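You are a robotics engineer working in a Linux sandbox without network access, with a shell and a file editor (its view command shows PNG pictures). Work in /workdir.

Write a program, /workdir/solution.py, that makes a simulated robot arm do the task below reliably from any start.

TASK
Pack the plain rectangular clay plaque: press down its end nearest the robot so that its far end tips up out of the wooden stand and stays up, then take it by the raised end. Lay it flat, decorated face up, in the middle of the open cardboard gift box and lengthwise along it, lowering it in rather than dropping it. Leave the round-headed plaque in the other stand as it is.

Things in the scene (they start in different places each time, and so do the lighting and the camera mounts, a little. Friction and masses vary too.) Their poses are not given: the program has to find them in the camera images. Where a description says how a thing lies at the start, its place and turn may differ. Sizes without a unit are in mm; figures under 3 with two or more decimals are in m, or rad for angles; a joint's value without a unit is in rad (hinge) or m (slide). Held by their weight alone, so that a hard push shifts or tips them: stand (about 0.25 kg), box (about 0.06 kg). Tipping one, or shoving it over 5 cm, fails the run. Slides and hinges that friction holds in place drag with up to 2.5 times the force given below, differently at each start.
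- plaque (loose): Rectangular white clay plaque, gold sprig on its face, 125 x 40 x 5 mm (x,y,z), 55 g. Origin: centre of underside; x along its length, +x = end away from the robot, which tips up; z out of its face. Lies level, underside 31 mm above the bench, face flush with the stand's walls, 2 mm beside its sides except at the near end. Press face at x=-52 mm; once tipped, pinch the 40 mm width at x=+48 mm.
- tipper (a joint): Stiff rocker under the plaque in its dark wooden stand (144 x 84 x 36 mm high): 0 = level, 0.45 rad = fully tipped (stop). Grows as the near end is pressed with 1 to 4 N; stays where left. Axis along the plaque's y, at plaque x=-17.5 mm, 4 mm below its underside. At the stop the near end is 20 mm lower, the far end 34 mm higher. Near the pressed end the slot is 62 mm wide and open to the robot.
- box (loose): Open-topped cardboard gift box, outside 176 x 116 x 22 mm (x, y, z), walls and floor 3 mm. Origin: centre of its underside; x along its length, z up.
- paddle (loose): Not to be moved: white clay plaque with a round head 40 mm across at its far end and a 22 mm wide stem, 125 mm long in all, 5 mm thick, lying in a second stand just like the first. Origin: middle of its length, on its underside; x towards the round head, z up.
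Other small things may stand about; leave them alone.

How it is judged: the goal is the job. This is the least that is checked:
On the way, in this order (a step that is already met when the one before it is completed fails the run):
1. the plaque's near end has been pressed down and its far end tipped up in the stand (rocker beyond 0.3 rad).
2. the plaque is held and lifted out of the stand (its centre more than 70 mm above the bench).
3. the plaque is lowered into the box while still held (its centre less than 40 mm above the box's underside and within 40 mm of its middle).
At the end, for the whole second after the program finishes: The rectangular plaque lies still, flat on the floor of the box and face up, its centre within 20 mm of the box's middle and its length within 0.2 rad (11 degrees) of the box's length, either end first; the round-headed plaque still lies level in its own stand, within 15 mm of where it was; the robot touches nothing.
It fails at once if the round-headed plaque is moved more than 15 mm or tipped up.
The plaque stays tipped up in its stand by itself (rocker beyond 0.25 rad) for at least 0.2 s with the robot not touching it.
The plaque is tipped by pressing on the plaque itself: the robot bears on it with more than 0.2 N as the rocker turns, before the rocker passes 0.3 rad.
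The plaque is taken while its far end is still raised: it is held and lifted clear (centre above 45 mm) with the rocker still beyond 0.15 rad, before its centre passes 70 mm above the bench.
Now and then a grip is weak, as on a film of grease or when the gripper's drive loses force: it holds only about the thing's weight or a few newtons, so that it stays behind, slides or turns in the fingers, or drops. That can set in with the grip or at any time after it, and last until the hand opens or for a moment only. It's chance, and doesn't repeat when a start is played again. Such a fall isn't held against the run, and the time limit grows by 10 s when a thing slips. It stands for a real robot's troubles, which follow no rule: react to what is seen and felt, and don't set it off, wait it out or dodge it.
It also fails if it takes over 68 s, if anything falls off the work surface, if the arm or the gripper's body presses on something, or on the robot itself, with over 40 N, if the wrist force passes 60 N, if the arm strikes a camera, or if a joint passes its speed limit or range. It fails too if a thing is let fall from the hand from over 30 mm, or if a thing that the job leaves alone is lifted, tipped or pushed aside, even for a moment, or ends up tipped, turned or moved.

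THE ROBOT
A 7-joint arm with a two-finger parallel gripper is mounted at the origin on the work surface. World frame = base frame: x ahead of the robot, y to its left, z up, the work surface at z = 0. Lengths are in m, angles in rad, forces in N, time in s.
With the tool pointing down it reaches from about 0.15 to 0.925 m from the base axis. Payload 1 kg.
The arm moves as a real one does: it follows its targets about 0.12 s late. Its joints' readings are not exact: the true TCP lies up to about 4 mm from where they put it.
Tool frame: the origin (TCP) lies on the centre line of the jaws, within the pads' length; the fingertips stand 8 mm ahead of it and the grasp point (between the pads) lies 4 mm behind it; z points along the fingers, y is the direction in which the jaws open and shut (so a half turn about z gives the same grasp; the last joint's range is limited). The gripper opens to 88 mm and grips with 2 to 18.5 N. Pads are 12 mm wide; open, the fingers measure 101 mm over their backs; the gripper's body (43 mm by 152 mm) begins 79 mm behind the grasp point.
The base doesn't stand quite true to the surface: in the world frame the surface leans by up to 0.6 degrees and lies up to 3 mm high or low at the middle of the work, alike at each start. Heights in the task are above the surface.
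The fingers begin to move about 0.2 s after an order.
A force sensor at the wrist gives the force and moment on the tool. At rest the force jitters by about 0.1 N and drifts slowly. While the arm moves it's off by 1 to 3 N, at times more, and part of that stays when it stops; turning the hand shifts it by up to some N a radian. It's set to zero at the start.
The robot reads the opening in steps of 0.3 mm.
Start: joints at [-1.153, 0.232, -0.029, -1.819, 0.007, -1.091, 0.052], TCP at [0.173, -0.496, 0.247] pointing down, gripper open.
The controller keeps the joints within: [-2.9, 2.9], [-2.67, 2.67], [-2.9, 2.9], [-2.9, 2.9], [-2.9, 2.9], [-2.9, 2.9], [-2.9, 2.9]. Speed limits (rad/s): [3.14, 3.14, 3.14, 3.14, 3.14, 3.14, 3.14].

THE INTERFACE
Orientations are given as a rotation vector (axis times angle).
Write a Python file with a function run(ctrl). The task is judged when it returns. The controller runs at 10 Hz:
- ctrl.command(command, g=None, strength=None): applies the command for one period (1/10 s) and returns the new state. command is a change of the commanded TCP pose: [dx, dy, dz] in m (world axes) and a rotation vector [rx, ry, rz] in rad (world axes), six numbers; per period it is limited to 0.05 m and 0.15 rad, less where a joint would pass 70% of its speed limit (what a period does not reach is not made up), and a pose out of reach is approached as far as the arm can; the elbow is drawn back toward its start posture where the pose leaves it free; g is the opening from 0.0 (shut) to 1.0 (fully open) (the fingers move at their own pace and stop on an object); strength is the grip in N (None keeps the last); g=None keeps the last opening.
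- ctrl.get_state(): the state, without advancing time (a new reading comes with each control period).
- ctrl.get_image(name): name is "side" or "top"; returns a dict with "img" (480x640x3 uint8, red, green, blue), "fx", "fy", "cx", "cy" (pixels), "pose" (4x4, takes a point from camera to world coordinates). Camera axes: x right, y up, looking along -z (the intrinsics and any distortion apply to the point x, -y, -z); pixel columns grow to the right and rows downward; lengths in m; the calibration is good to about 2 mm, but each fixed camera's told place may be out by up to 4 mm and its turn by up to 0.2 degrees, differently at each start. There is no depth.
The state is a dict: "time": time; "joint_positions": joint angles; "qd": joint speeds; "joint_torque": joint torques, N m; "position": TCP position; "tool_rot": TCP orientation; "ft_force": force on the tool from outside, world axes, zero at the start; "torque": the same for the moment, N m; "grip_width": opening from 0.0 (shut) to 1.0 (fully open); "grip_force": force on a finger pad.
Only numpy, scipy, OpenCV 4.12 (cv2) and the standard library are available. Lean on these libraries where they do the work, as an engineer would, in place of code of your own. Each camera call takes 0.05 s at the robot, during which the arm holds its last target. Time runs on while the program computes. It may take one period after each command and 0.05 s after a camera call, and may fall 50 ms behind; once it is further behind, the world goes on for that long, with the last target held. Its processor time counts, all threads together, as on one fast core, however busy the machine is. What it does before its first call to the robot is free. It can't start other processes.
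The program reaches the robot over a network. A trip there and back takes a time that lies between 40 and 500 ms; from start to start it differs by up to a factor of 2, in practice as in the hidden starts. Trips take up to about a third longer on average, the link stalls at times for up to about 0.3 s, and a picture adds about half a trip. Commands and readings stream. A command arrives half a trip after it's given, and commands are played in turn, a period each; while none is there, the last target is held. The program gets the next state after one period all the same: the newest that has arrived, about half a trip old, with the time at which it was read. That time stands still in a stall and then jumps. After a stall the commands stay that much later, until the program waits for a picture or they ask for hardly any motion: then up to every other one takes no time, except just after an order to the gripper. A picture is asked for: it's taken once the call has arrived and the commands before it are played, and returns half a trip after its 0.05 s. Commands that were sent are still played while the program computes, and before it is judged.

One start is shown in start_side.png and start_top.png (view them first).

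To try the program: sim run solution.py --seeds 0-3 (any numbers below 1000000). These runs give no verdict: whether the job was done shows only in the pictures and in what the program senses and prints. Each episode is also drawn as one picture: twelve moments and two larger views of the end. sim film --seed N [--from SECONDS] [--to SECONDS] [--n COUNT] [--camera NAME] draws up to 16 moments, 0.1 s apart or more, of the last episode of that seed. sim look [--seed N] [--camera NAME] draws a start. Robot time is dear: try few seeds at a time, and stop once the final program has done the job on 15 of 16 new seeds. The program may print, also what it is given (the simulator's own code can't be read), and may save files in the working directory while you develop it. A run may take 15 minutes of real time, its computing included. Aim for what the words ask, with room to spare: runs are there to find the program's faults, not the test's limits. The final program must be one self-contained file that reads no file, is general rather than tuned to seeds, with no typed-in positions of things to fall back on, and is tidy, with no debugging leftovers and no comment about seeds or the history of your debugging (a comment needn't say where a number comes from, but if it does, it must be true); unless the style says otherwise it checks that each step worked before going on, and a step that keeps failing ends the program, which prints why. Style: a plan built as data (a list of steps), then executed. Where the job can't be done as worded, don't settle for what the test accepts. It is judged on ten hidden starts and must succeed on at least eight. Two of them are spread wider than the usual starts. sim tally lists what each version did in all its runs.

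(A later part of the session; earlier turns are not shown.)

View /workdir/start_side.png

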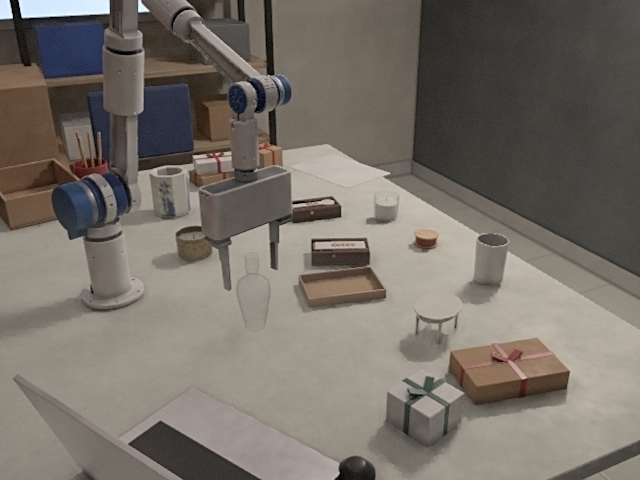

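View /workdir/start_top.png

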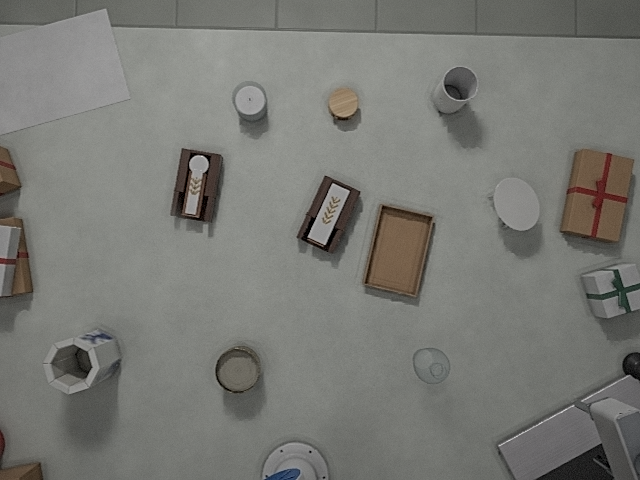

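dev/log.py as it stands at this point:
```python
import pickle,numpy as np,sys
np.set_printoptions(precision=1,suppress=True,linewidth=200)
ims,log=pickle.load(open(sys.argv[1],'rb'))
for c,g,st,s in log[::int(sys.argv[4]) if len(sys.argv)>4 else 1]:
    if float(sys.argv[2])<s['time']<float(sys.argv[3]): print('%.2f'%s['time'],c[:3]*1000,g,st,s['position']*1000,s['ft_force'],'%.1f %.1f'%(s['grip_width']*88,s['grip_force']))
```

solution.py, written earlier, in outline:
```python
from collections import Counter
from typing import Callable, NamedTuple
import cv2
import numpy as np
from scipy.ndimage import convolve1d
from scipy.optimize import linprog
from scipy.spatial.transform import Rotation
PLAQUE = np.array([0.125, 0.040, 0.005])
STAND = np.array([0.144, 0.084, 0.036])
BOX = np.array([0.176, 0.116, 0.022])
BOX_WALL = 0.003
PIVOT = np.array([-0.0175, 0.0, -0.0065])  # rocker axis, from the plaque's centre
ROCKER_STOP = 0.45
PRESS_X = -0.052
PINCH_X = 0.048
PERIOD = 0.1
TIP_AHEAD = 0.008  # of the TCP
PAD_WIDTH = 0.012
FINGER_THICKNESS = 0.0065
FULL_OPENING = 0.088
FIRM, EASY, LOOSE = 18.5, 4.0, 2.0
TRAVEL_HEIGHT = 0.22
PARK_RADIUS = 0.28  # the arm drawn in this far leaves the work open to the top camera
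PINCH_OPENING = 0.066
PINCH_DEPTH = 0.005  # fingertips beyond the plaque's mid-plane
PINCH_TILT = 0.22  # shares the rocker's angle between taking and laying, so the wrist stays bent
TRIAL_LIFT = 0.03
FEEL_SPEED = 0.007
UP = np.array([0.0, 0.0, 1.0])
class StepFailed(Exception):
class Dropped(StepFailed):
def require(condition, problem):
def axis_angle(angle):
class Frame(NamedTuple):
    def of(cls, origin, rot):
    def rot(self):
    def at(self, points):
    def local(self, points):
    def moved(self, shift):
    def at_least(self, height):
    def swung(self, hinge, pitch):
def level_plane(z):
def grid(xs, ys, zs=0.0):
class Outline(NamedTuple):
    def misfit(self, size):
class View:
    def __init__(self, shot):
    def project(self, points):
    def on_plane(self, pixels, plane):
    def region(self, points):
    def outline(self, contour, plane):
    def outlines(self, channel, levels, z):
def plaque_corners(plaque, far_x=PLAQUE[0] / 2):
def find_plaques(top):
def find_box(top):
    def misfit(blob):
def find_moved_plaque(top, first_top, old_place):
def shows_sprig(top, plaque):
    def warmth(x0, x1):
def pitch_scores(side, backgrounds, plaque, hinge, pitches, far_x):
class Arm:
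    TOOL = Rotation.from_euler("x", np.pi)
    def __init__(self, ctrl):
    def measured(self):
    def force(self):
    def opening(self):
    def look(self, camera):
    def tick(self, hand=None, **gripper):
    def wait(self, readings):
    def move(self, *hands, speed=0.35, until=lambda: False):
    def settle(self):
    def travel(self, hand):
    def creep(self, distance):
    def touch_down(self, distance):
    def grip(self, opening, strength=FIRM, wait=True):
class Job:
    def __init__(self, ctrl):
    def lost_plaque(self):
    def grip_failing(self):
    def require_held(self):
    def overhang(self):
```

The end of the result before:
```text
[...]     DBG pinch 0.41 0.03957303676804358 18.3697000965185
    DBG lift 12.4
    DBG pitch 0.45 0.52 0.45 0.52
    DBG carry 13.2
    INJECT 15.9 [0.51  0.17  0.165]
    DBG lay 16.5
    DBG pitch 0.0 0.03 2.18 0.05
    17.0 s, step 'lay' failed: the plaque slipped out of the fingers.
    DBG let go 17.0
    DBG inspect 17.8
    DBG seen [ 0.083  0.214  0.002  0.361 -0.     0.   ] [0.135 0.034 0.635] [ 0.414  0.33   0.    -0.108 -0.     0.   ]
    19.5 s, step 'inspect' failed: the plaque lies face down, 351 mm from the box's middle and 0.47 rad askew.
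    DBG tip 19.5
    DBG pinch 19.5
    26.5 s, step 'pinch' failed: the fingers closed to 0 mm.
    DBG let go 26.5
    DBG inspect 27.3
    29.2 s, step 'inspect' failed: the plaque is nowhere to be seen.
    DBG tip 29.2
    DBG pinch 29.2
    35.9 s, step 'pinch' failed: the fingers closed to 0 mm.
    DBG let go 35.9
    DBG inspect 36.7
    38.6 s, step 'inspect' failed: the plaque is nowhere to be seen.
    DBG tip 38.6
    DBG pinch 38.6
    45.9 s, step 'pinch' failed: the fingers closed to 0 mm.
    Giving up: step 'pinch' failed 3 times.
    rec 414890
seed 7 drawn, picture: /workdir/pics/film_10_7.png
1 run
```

```bash
cd /workdir; cat > dev/tops.py <<'E'
import sys,pickle,cv2,numpy as np
T=[]
for f in sys.argv[1:]:
    ims,log=pickle.load(open(f,'rb'))
    t=[d['img'][120:400,90:520] for n,d,s in ims if n=='top'][:3]
    T.append(np.hstack(t+[t[0]*0]*(3-len(t))))
cv2.imwrite('m.png',cv2.resize(np.vstack(T)[:,:,::-1],None,fx=1.5,fy=1.5,interpolation=cv2.INTER_CUBIC))
E
python3 dev/tops.py dev/rec/f_454530.pkl dev/rec/d_426482.pkl dev/rec/e_414890.pkl; sim film --seed 7 --from 15.8 --to 17.3 --n 12 --camera side; sim film --seed 6 --from 14 --to 24 --n 16 --camera side
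```

View /workdir/m.png

View /workdir/pics/film_10_7.png

View /workdir/pics/film_11_6.png

```text
picture: /workdir/pics/part_1_7.png
picture: /workdir/pics/part_2_6.png
```

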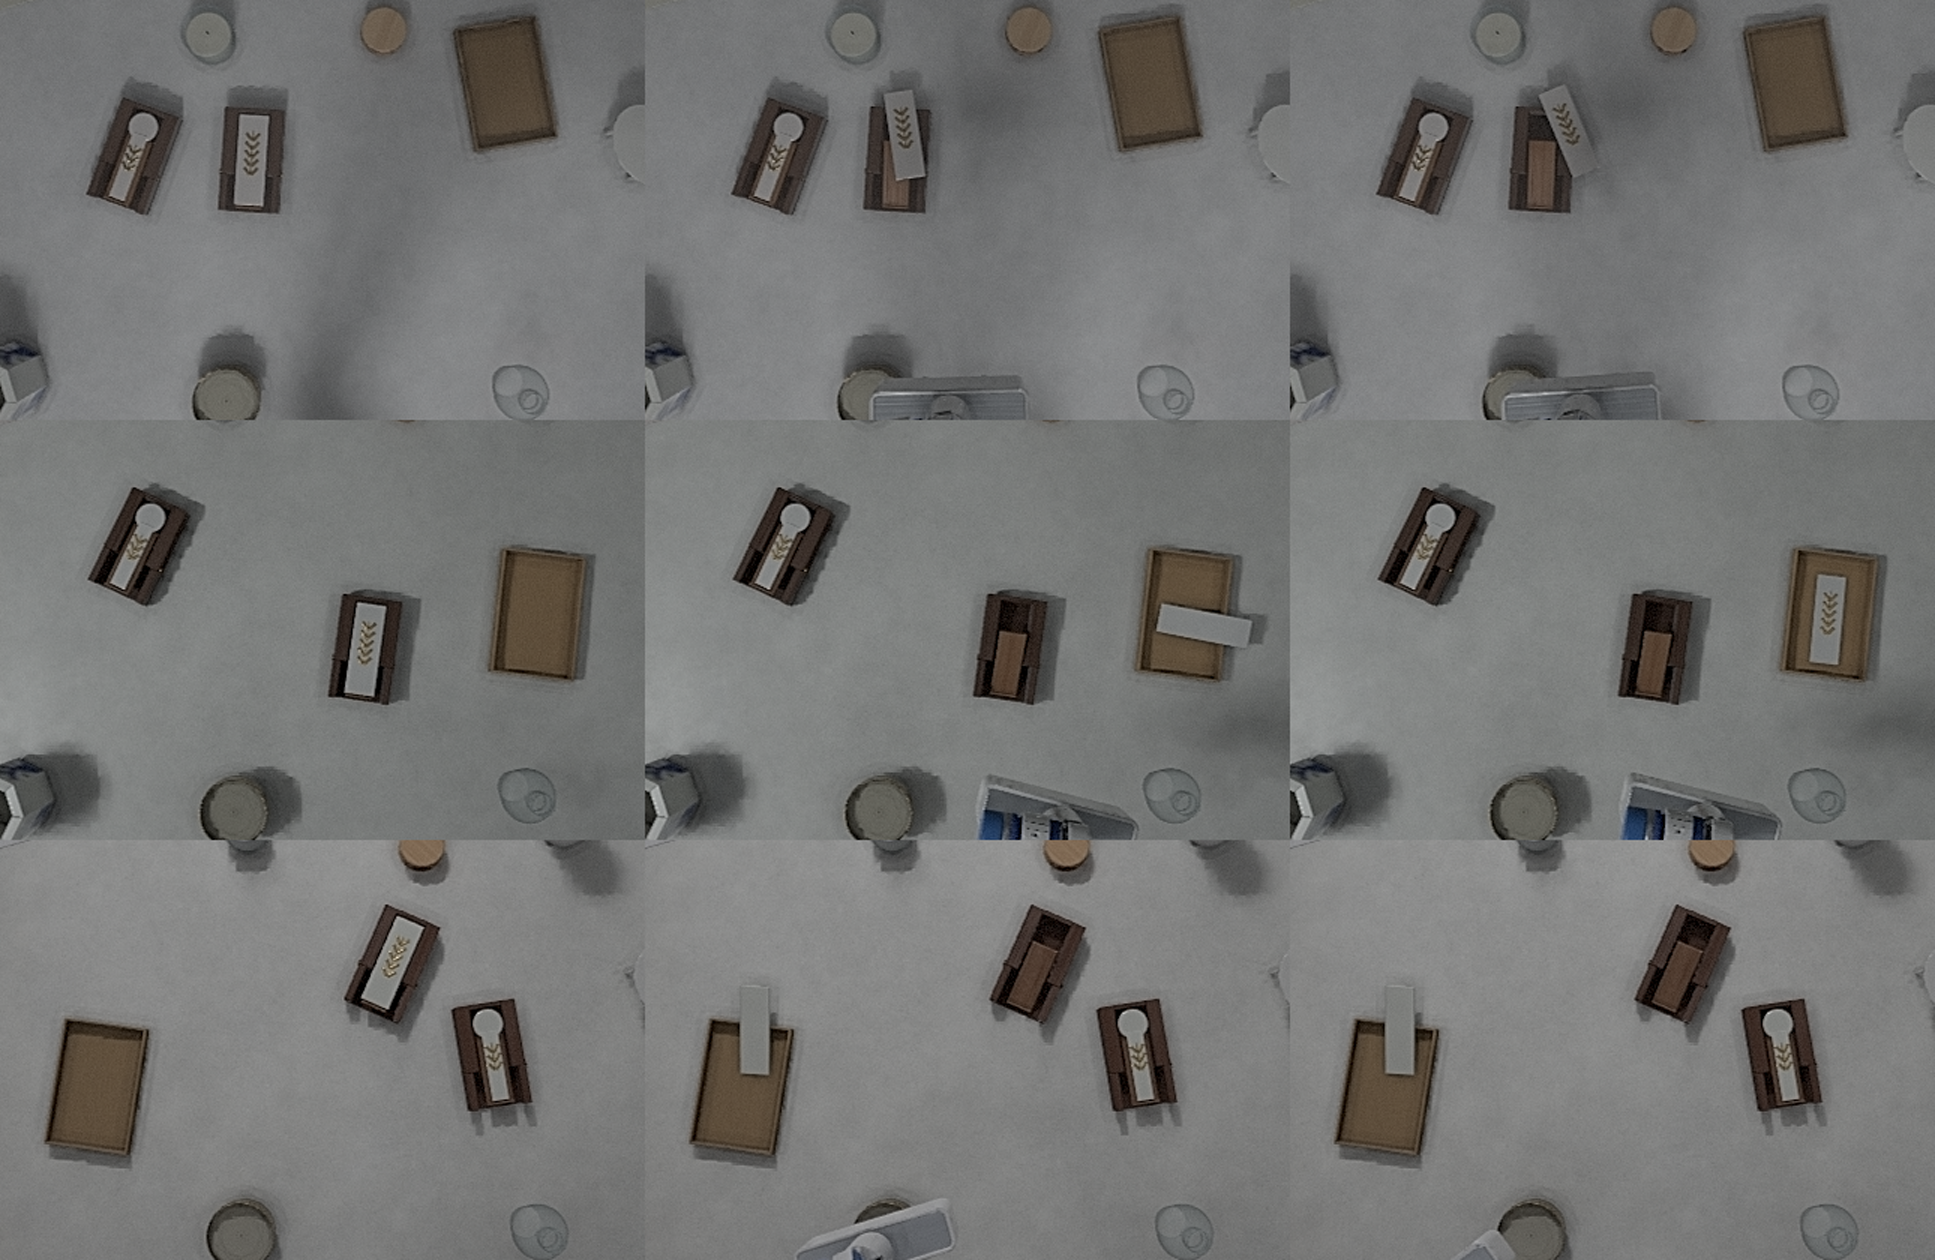

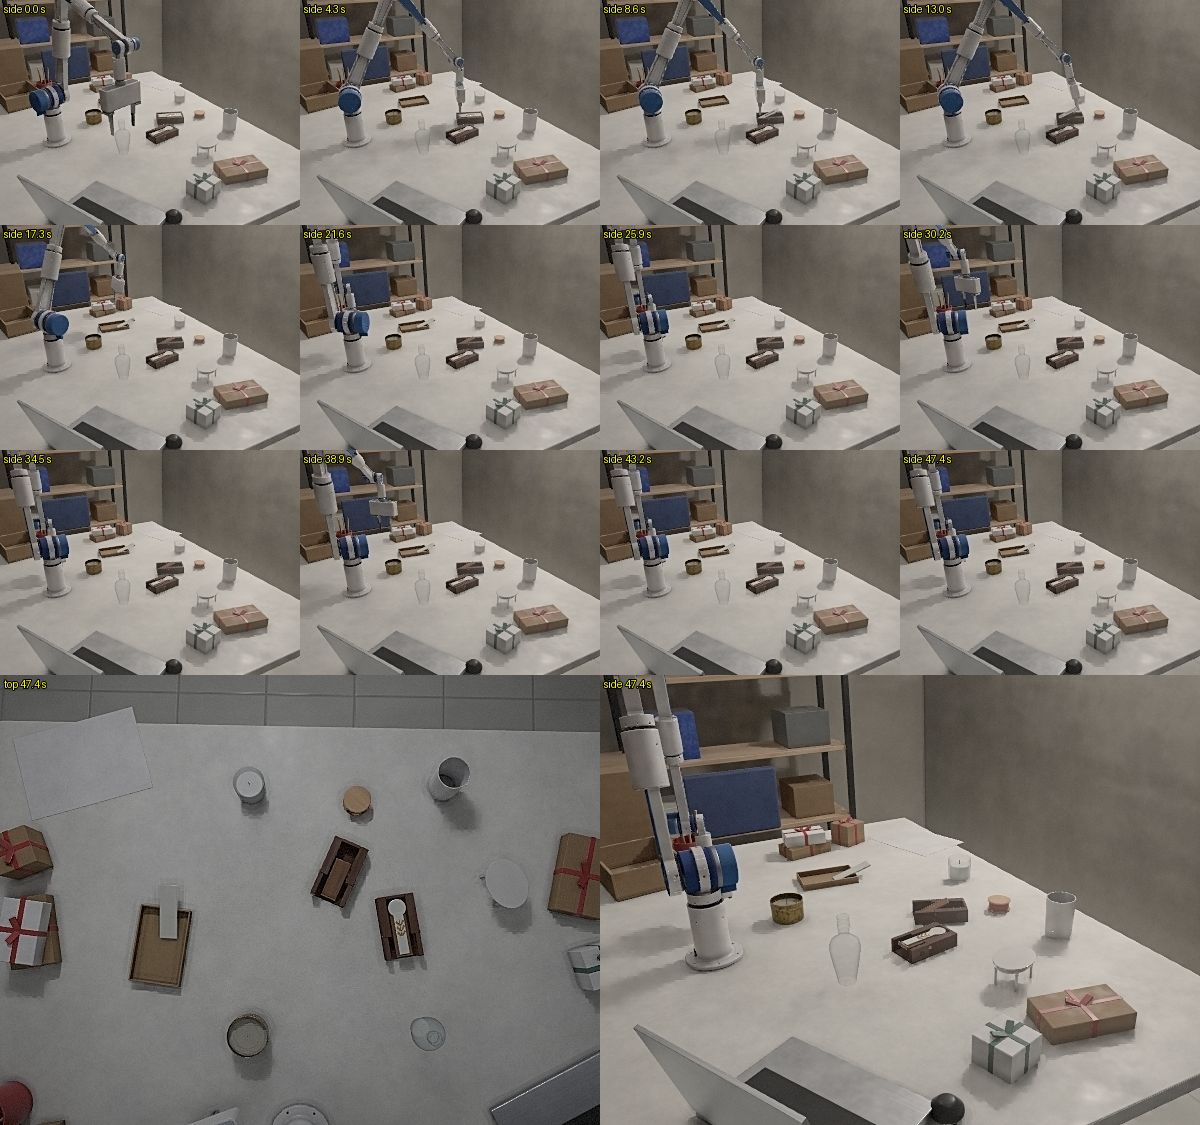

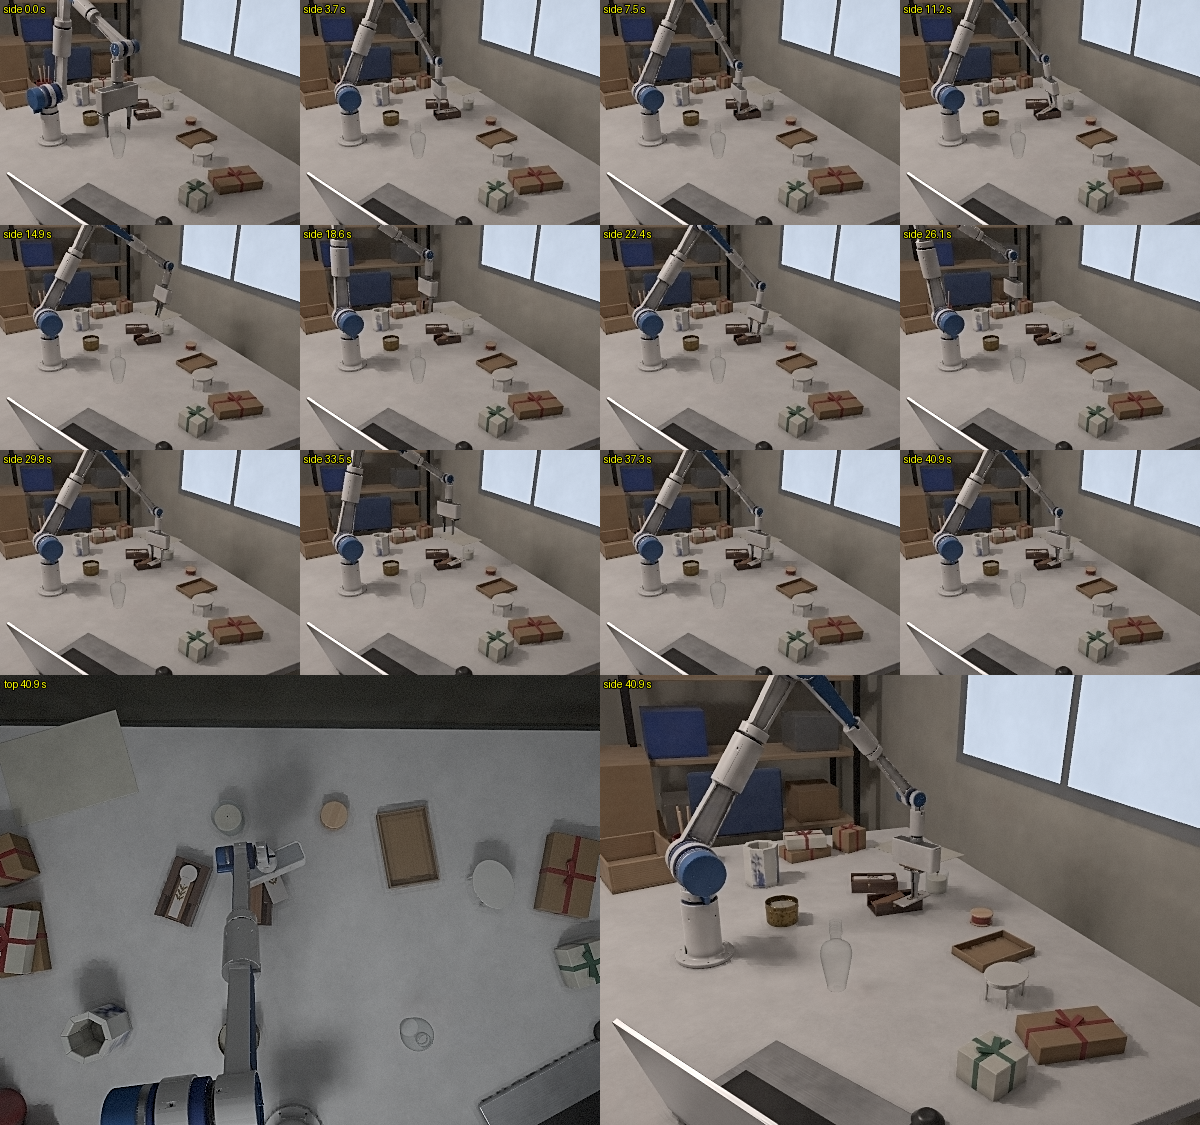

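```bash
cd /workdir; python3 dev/log.py dev/rec/f_454530.pkl 19 24.5 2; python3 dev/log.py dev/rec/e_414890.pkl 20 27 4; python3 - <<'E'
import sys;sys.path.insert(0,'.')
from solution import *
import pickle
T=[]
for f,k in (('f_454530',1),('f_454530',2),('d_426482',1),('e_414890',1)):
    ims,log=pickle.load(open(f'dev/rec/{f}.pkl','rb'))
    t=[View(d) for n,d,s in ims if n=='top']
    g=np.log((t[k].colour+.1)/(t[0].colour+.1))
    T.append(np.clip(128+g*500,0,255).astype(np.uint8)[100:420,90:560,::-1])
cv2.imwrite('m.png',cv2.resize(np.vstack([np.hstack(T[:2]),np.hstack(T[2:])]),None,fx=2,fy=2,interpolation=cv2.INTER_CUBIC))
E
sim film --seed 6 --from 19.5 --to 23.5 --n 4 --camera side
```

View /workdir/m.png

View /workdir/pics/part_2_6.png

```text
19.18 [  4.8   1.1 -22. ] None None [572.8  76.3 208.9] [-2.2  0.1  1.3] 65.8 0.0
19.38 [  0.    0.  -25.5] None None [588.   79.7 169. ] [-0.5 -0.4  0.1] 65.8 0.0
19.58 [  0.    0.  -19.2] None None [588.4  79.8 119.3] [-0.7 -0.5  1.5] 65.8 0.0
19.78 [ 0.   0.  -6.4] None None [587.8  79.8  79.5] [-0.3 -0.4 -0.5] 65.8 0.0
19.98 [0. 0. 0.] None None [587.2  79.6  63.3] [-1.2  0.1  0.3] 65.8 0.0
20.18 [0. 0. 0.] None None [587.4  79.7  61.9] [-1.2 -0.1  0.3] 65.8 0.0
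20.38 [0. 0. 0.] None None [587.2  79.7  61.7] [-1.  -0.1  0.2] 65.8 0.0
20.58 [ 0.   0.  -0.7] None None [587.   79.7  61.4] [-1.1 -0.1  0.5] 65.8 0.0
20.78 [ 0.   0.  -0.7] None None [586.9  79.7  60.3] [-1.2 -0.2  0.6] 65.8 0.0
20.98 [ 0.   0.  -0.7] None None [586.9  79.8  58.9] [-1.2 -0.1  0.2] 65.8 0.0
21.18 [ 0.   0.  -0.7] None None [586.9  79.5  57.5] [-1.2 -0.3  0.1] 65.8 0.0
21.38 [ 0.   0.  -0.7] None None [586.9  79.5  56.2] [-0.8 -0.2  0.3] 65.8 0.0
21.58 [ 0.   0.  -0.7] None None [586.9  79.6  54.8] [-1.1 -0.4  0.2] 65.8 0.0
21.78 [ 0.   0.  -0.7] None None [586.9  79.6  53.4] [-0.9 -0.2  0.5] 65.8 0.0
21.98 [ 0.   0.  -0.7] None None [586.9  79.6  52. ] [-0.9 -0.2  0.4] 65.8 0.1
22.18 [ 0.   0.  -0.7] None None [587.1  79.5  50.9] [-1.  -0.3  1.5] 65.8 0.5
22.38 [0. 0. 0.] None None [586.9  79.5  50.3] [-0.  -0.3  0.5] 65.8 0.3
22.58 [ 0.   0.  -1.8] None None [586.   79.6  52.3] [-1.2 -0.2  0. ] 65.8 0.0
22.78 [0. 0. 0.] None None [586.5  79.7  52.3] [-0.9 -0.2 -0. ] 65.8 0.0
22.98 [0. 0. 0.] 0.0 18.5 [586.7  79.7  52.3] [-1.2 -0.   0.2] 65.8 0.0
23.18 [0. 0. 0.] None None [586.7  79.4  52.3] [-1.1 -0.2  0.1] 62.9 0.0
23.38 [0. 0. 0.] None None [586.9  79.6  52.3] [-1.3 -0.4  0.1] 29.9 0.0
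23.58 [0. 0. 0.] None None [587.8  79.6  53.2] [-2.8  0.2  8.3] 19.3 17.5
23.78 [0. 0. 0.] None None [587.8  79.6  53.2] [-2.7  0.1  8.2] 19.3 17.5
23.98 [0. 0. 0.] None None [587.8  79.7  52.5] [-0.9 -0.3 -0.1] 37.9 0.0
24.18 [0. 0. 0.] None None [587.1  79.6  52.1] [-1.  -0.4  0. ] 59.5 0.0
24.38 [0.  0.  3.7] None None [587.   79.5  52. ] [-1.  -0.4  0.1] 59.9 0.0
20.23 [-24.1  11.4   0. ] None None [248.   97.  228.2] [0.  1.3 0.3] 65.8 0.0
20.63 [-27.9  13.2  -0.2] None None [150.4 144.4 228.6] [-0.6 -1.  -0.7] 65.8 0.0
21.03 [ -3.8   1.8 -24.7] None None [ 57.1 189.  210.6] [-0.5  0.5  0.4] 65.8 0.0
21.43 [  0.    0.  -25.6] None None [ 43.5 195.9 110.5] [-0.7 -0.2  0. ] 65.8 0.0
21.83 [ 0.   0.  -1.1] None None [ 42.5 194.1  27.5] [-1.  -0.2  0.2] 65.8 0.0
22.23 [0. 0. 0.] None None [ 41.9 194.3  19.7] [-1.   0.3  0. ] 65.8 0.0
22.63 [0. 0. 0.] None None [ 42.  194.7  19.4] [-0.5  0.1  0.1] 65.8 0.0
23.03 [ 0.   0.  -0.7] None None [ 42.  194.6  17.9] [-0.7  0.  -0. ] 65.8 0.0
23.43 [ 0.   0.  -0.7] None None [ 42.  194.6  15.1] [-0.7  0.2  0.1] 65.8 0.0
23.83 [ 0.   0.  -0.7] None None [ 42.  194.7  12.3] [-0.9  0.2  0. ] 65.8 0.0
24.23 [ 0.   0.  -0.7] None None [ 42.  194.7   9.5] [-0.5  0.1 -0.1] 65.8 0.0
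24.63 [ 0.   0.  -0.7] None None [ 42.  194.7   6.7] [-1.   0.1  0. ] 65.8 0.0
25.03 [0. 0. 0.] None None [ 41.9 194.7   8. ] [-1.  -0.1 -0.1] 65.8 0.0
25.43 [0. 0. 0.] None None [ 42.  194.6   7.5] [-0.6 -0.   0.2] 65.8 0.0
25.83 [0. 0. 0.] None None [ 42.  194.8   7.4] [-0.7  0.1  0. ] 65.8 0.0
26.23 [0. 0. 0.] None None [ 42.  194.7   7.4] [-0.7  0.1  0.3] 15.0 0.0
26.62 [0. 0. 0.] 0.6818181818181819 18.5 [ 42.  194.7   7.4] [-0.7  0.2  0.2] 0.3 0.0
picture: /workdir/pics/part_3_6.png
```

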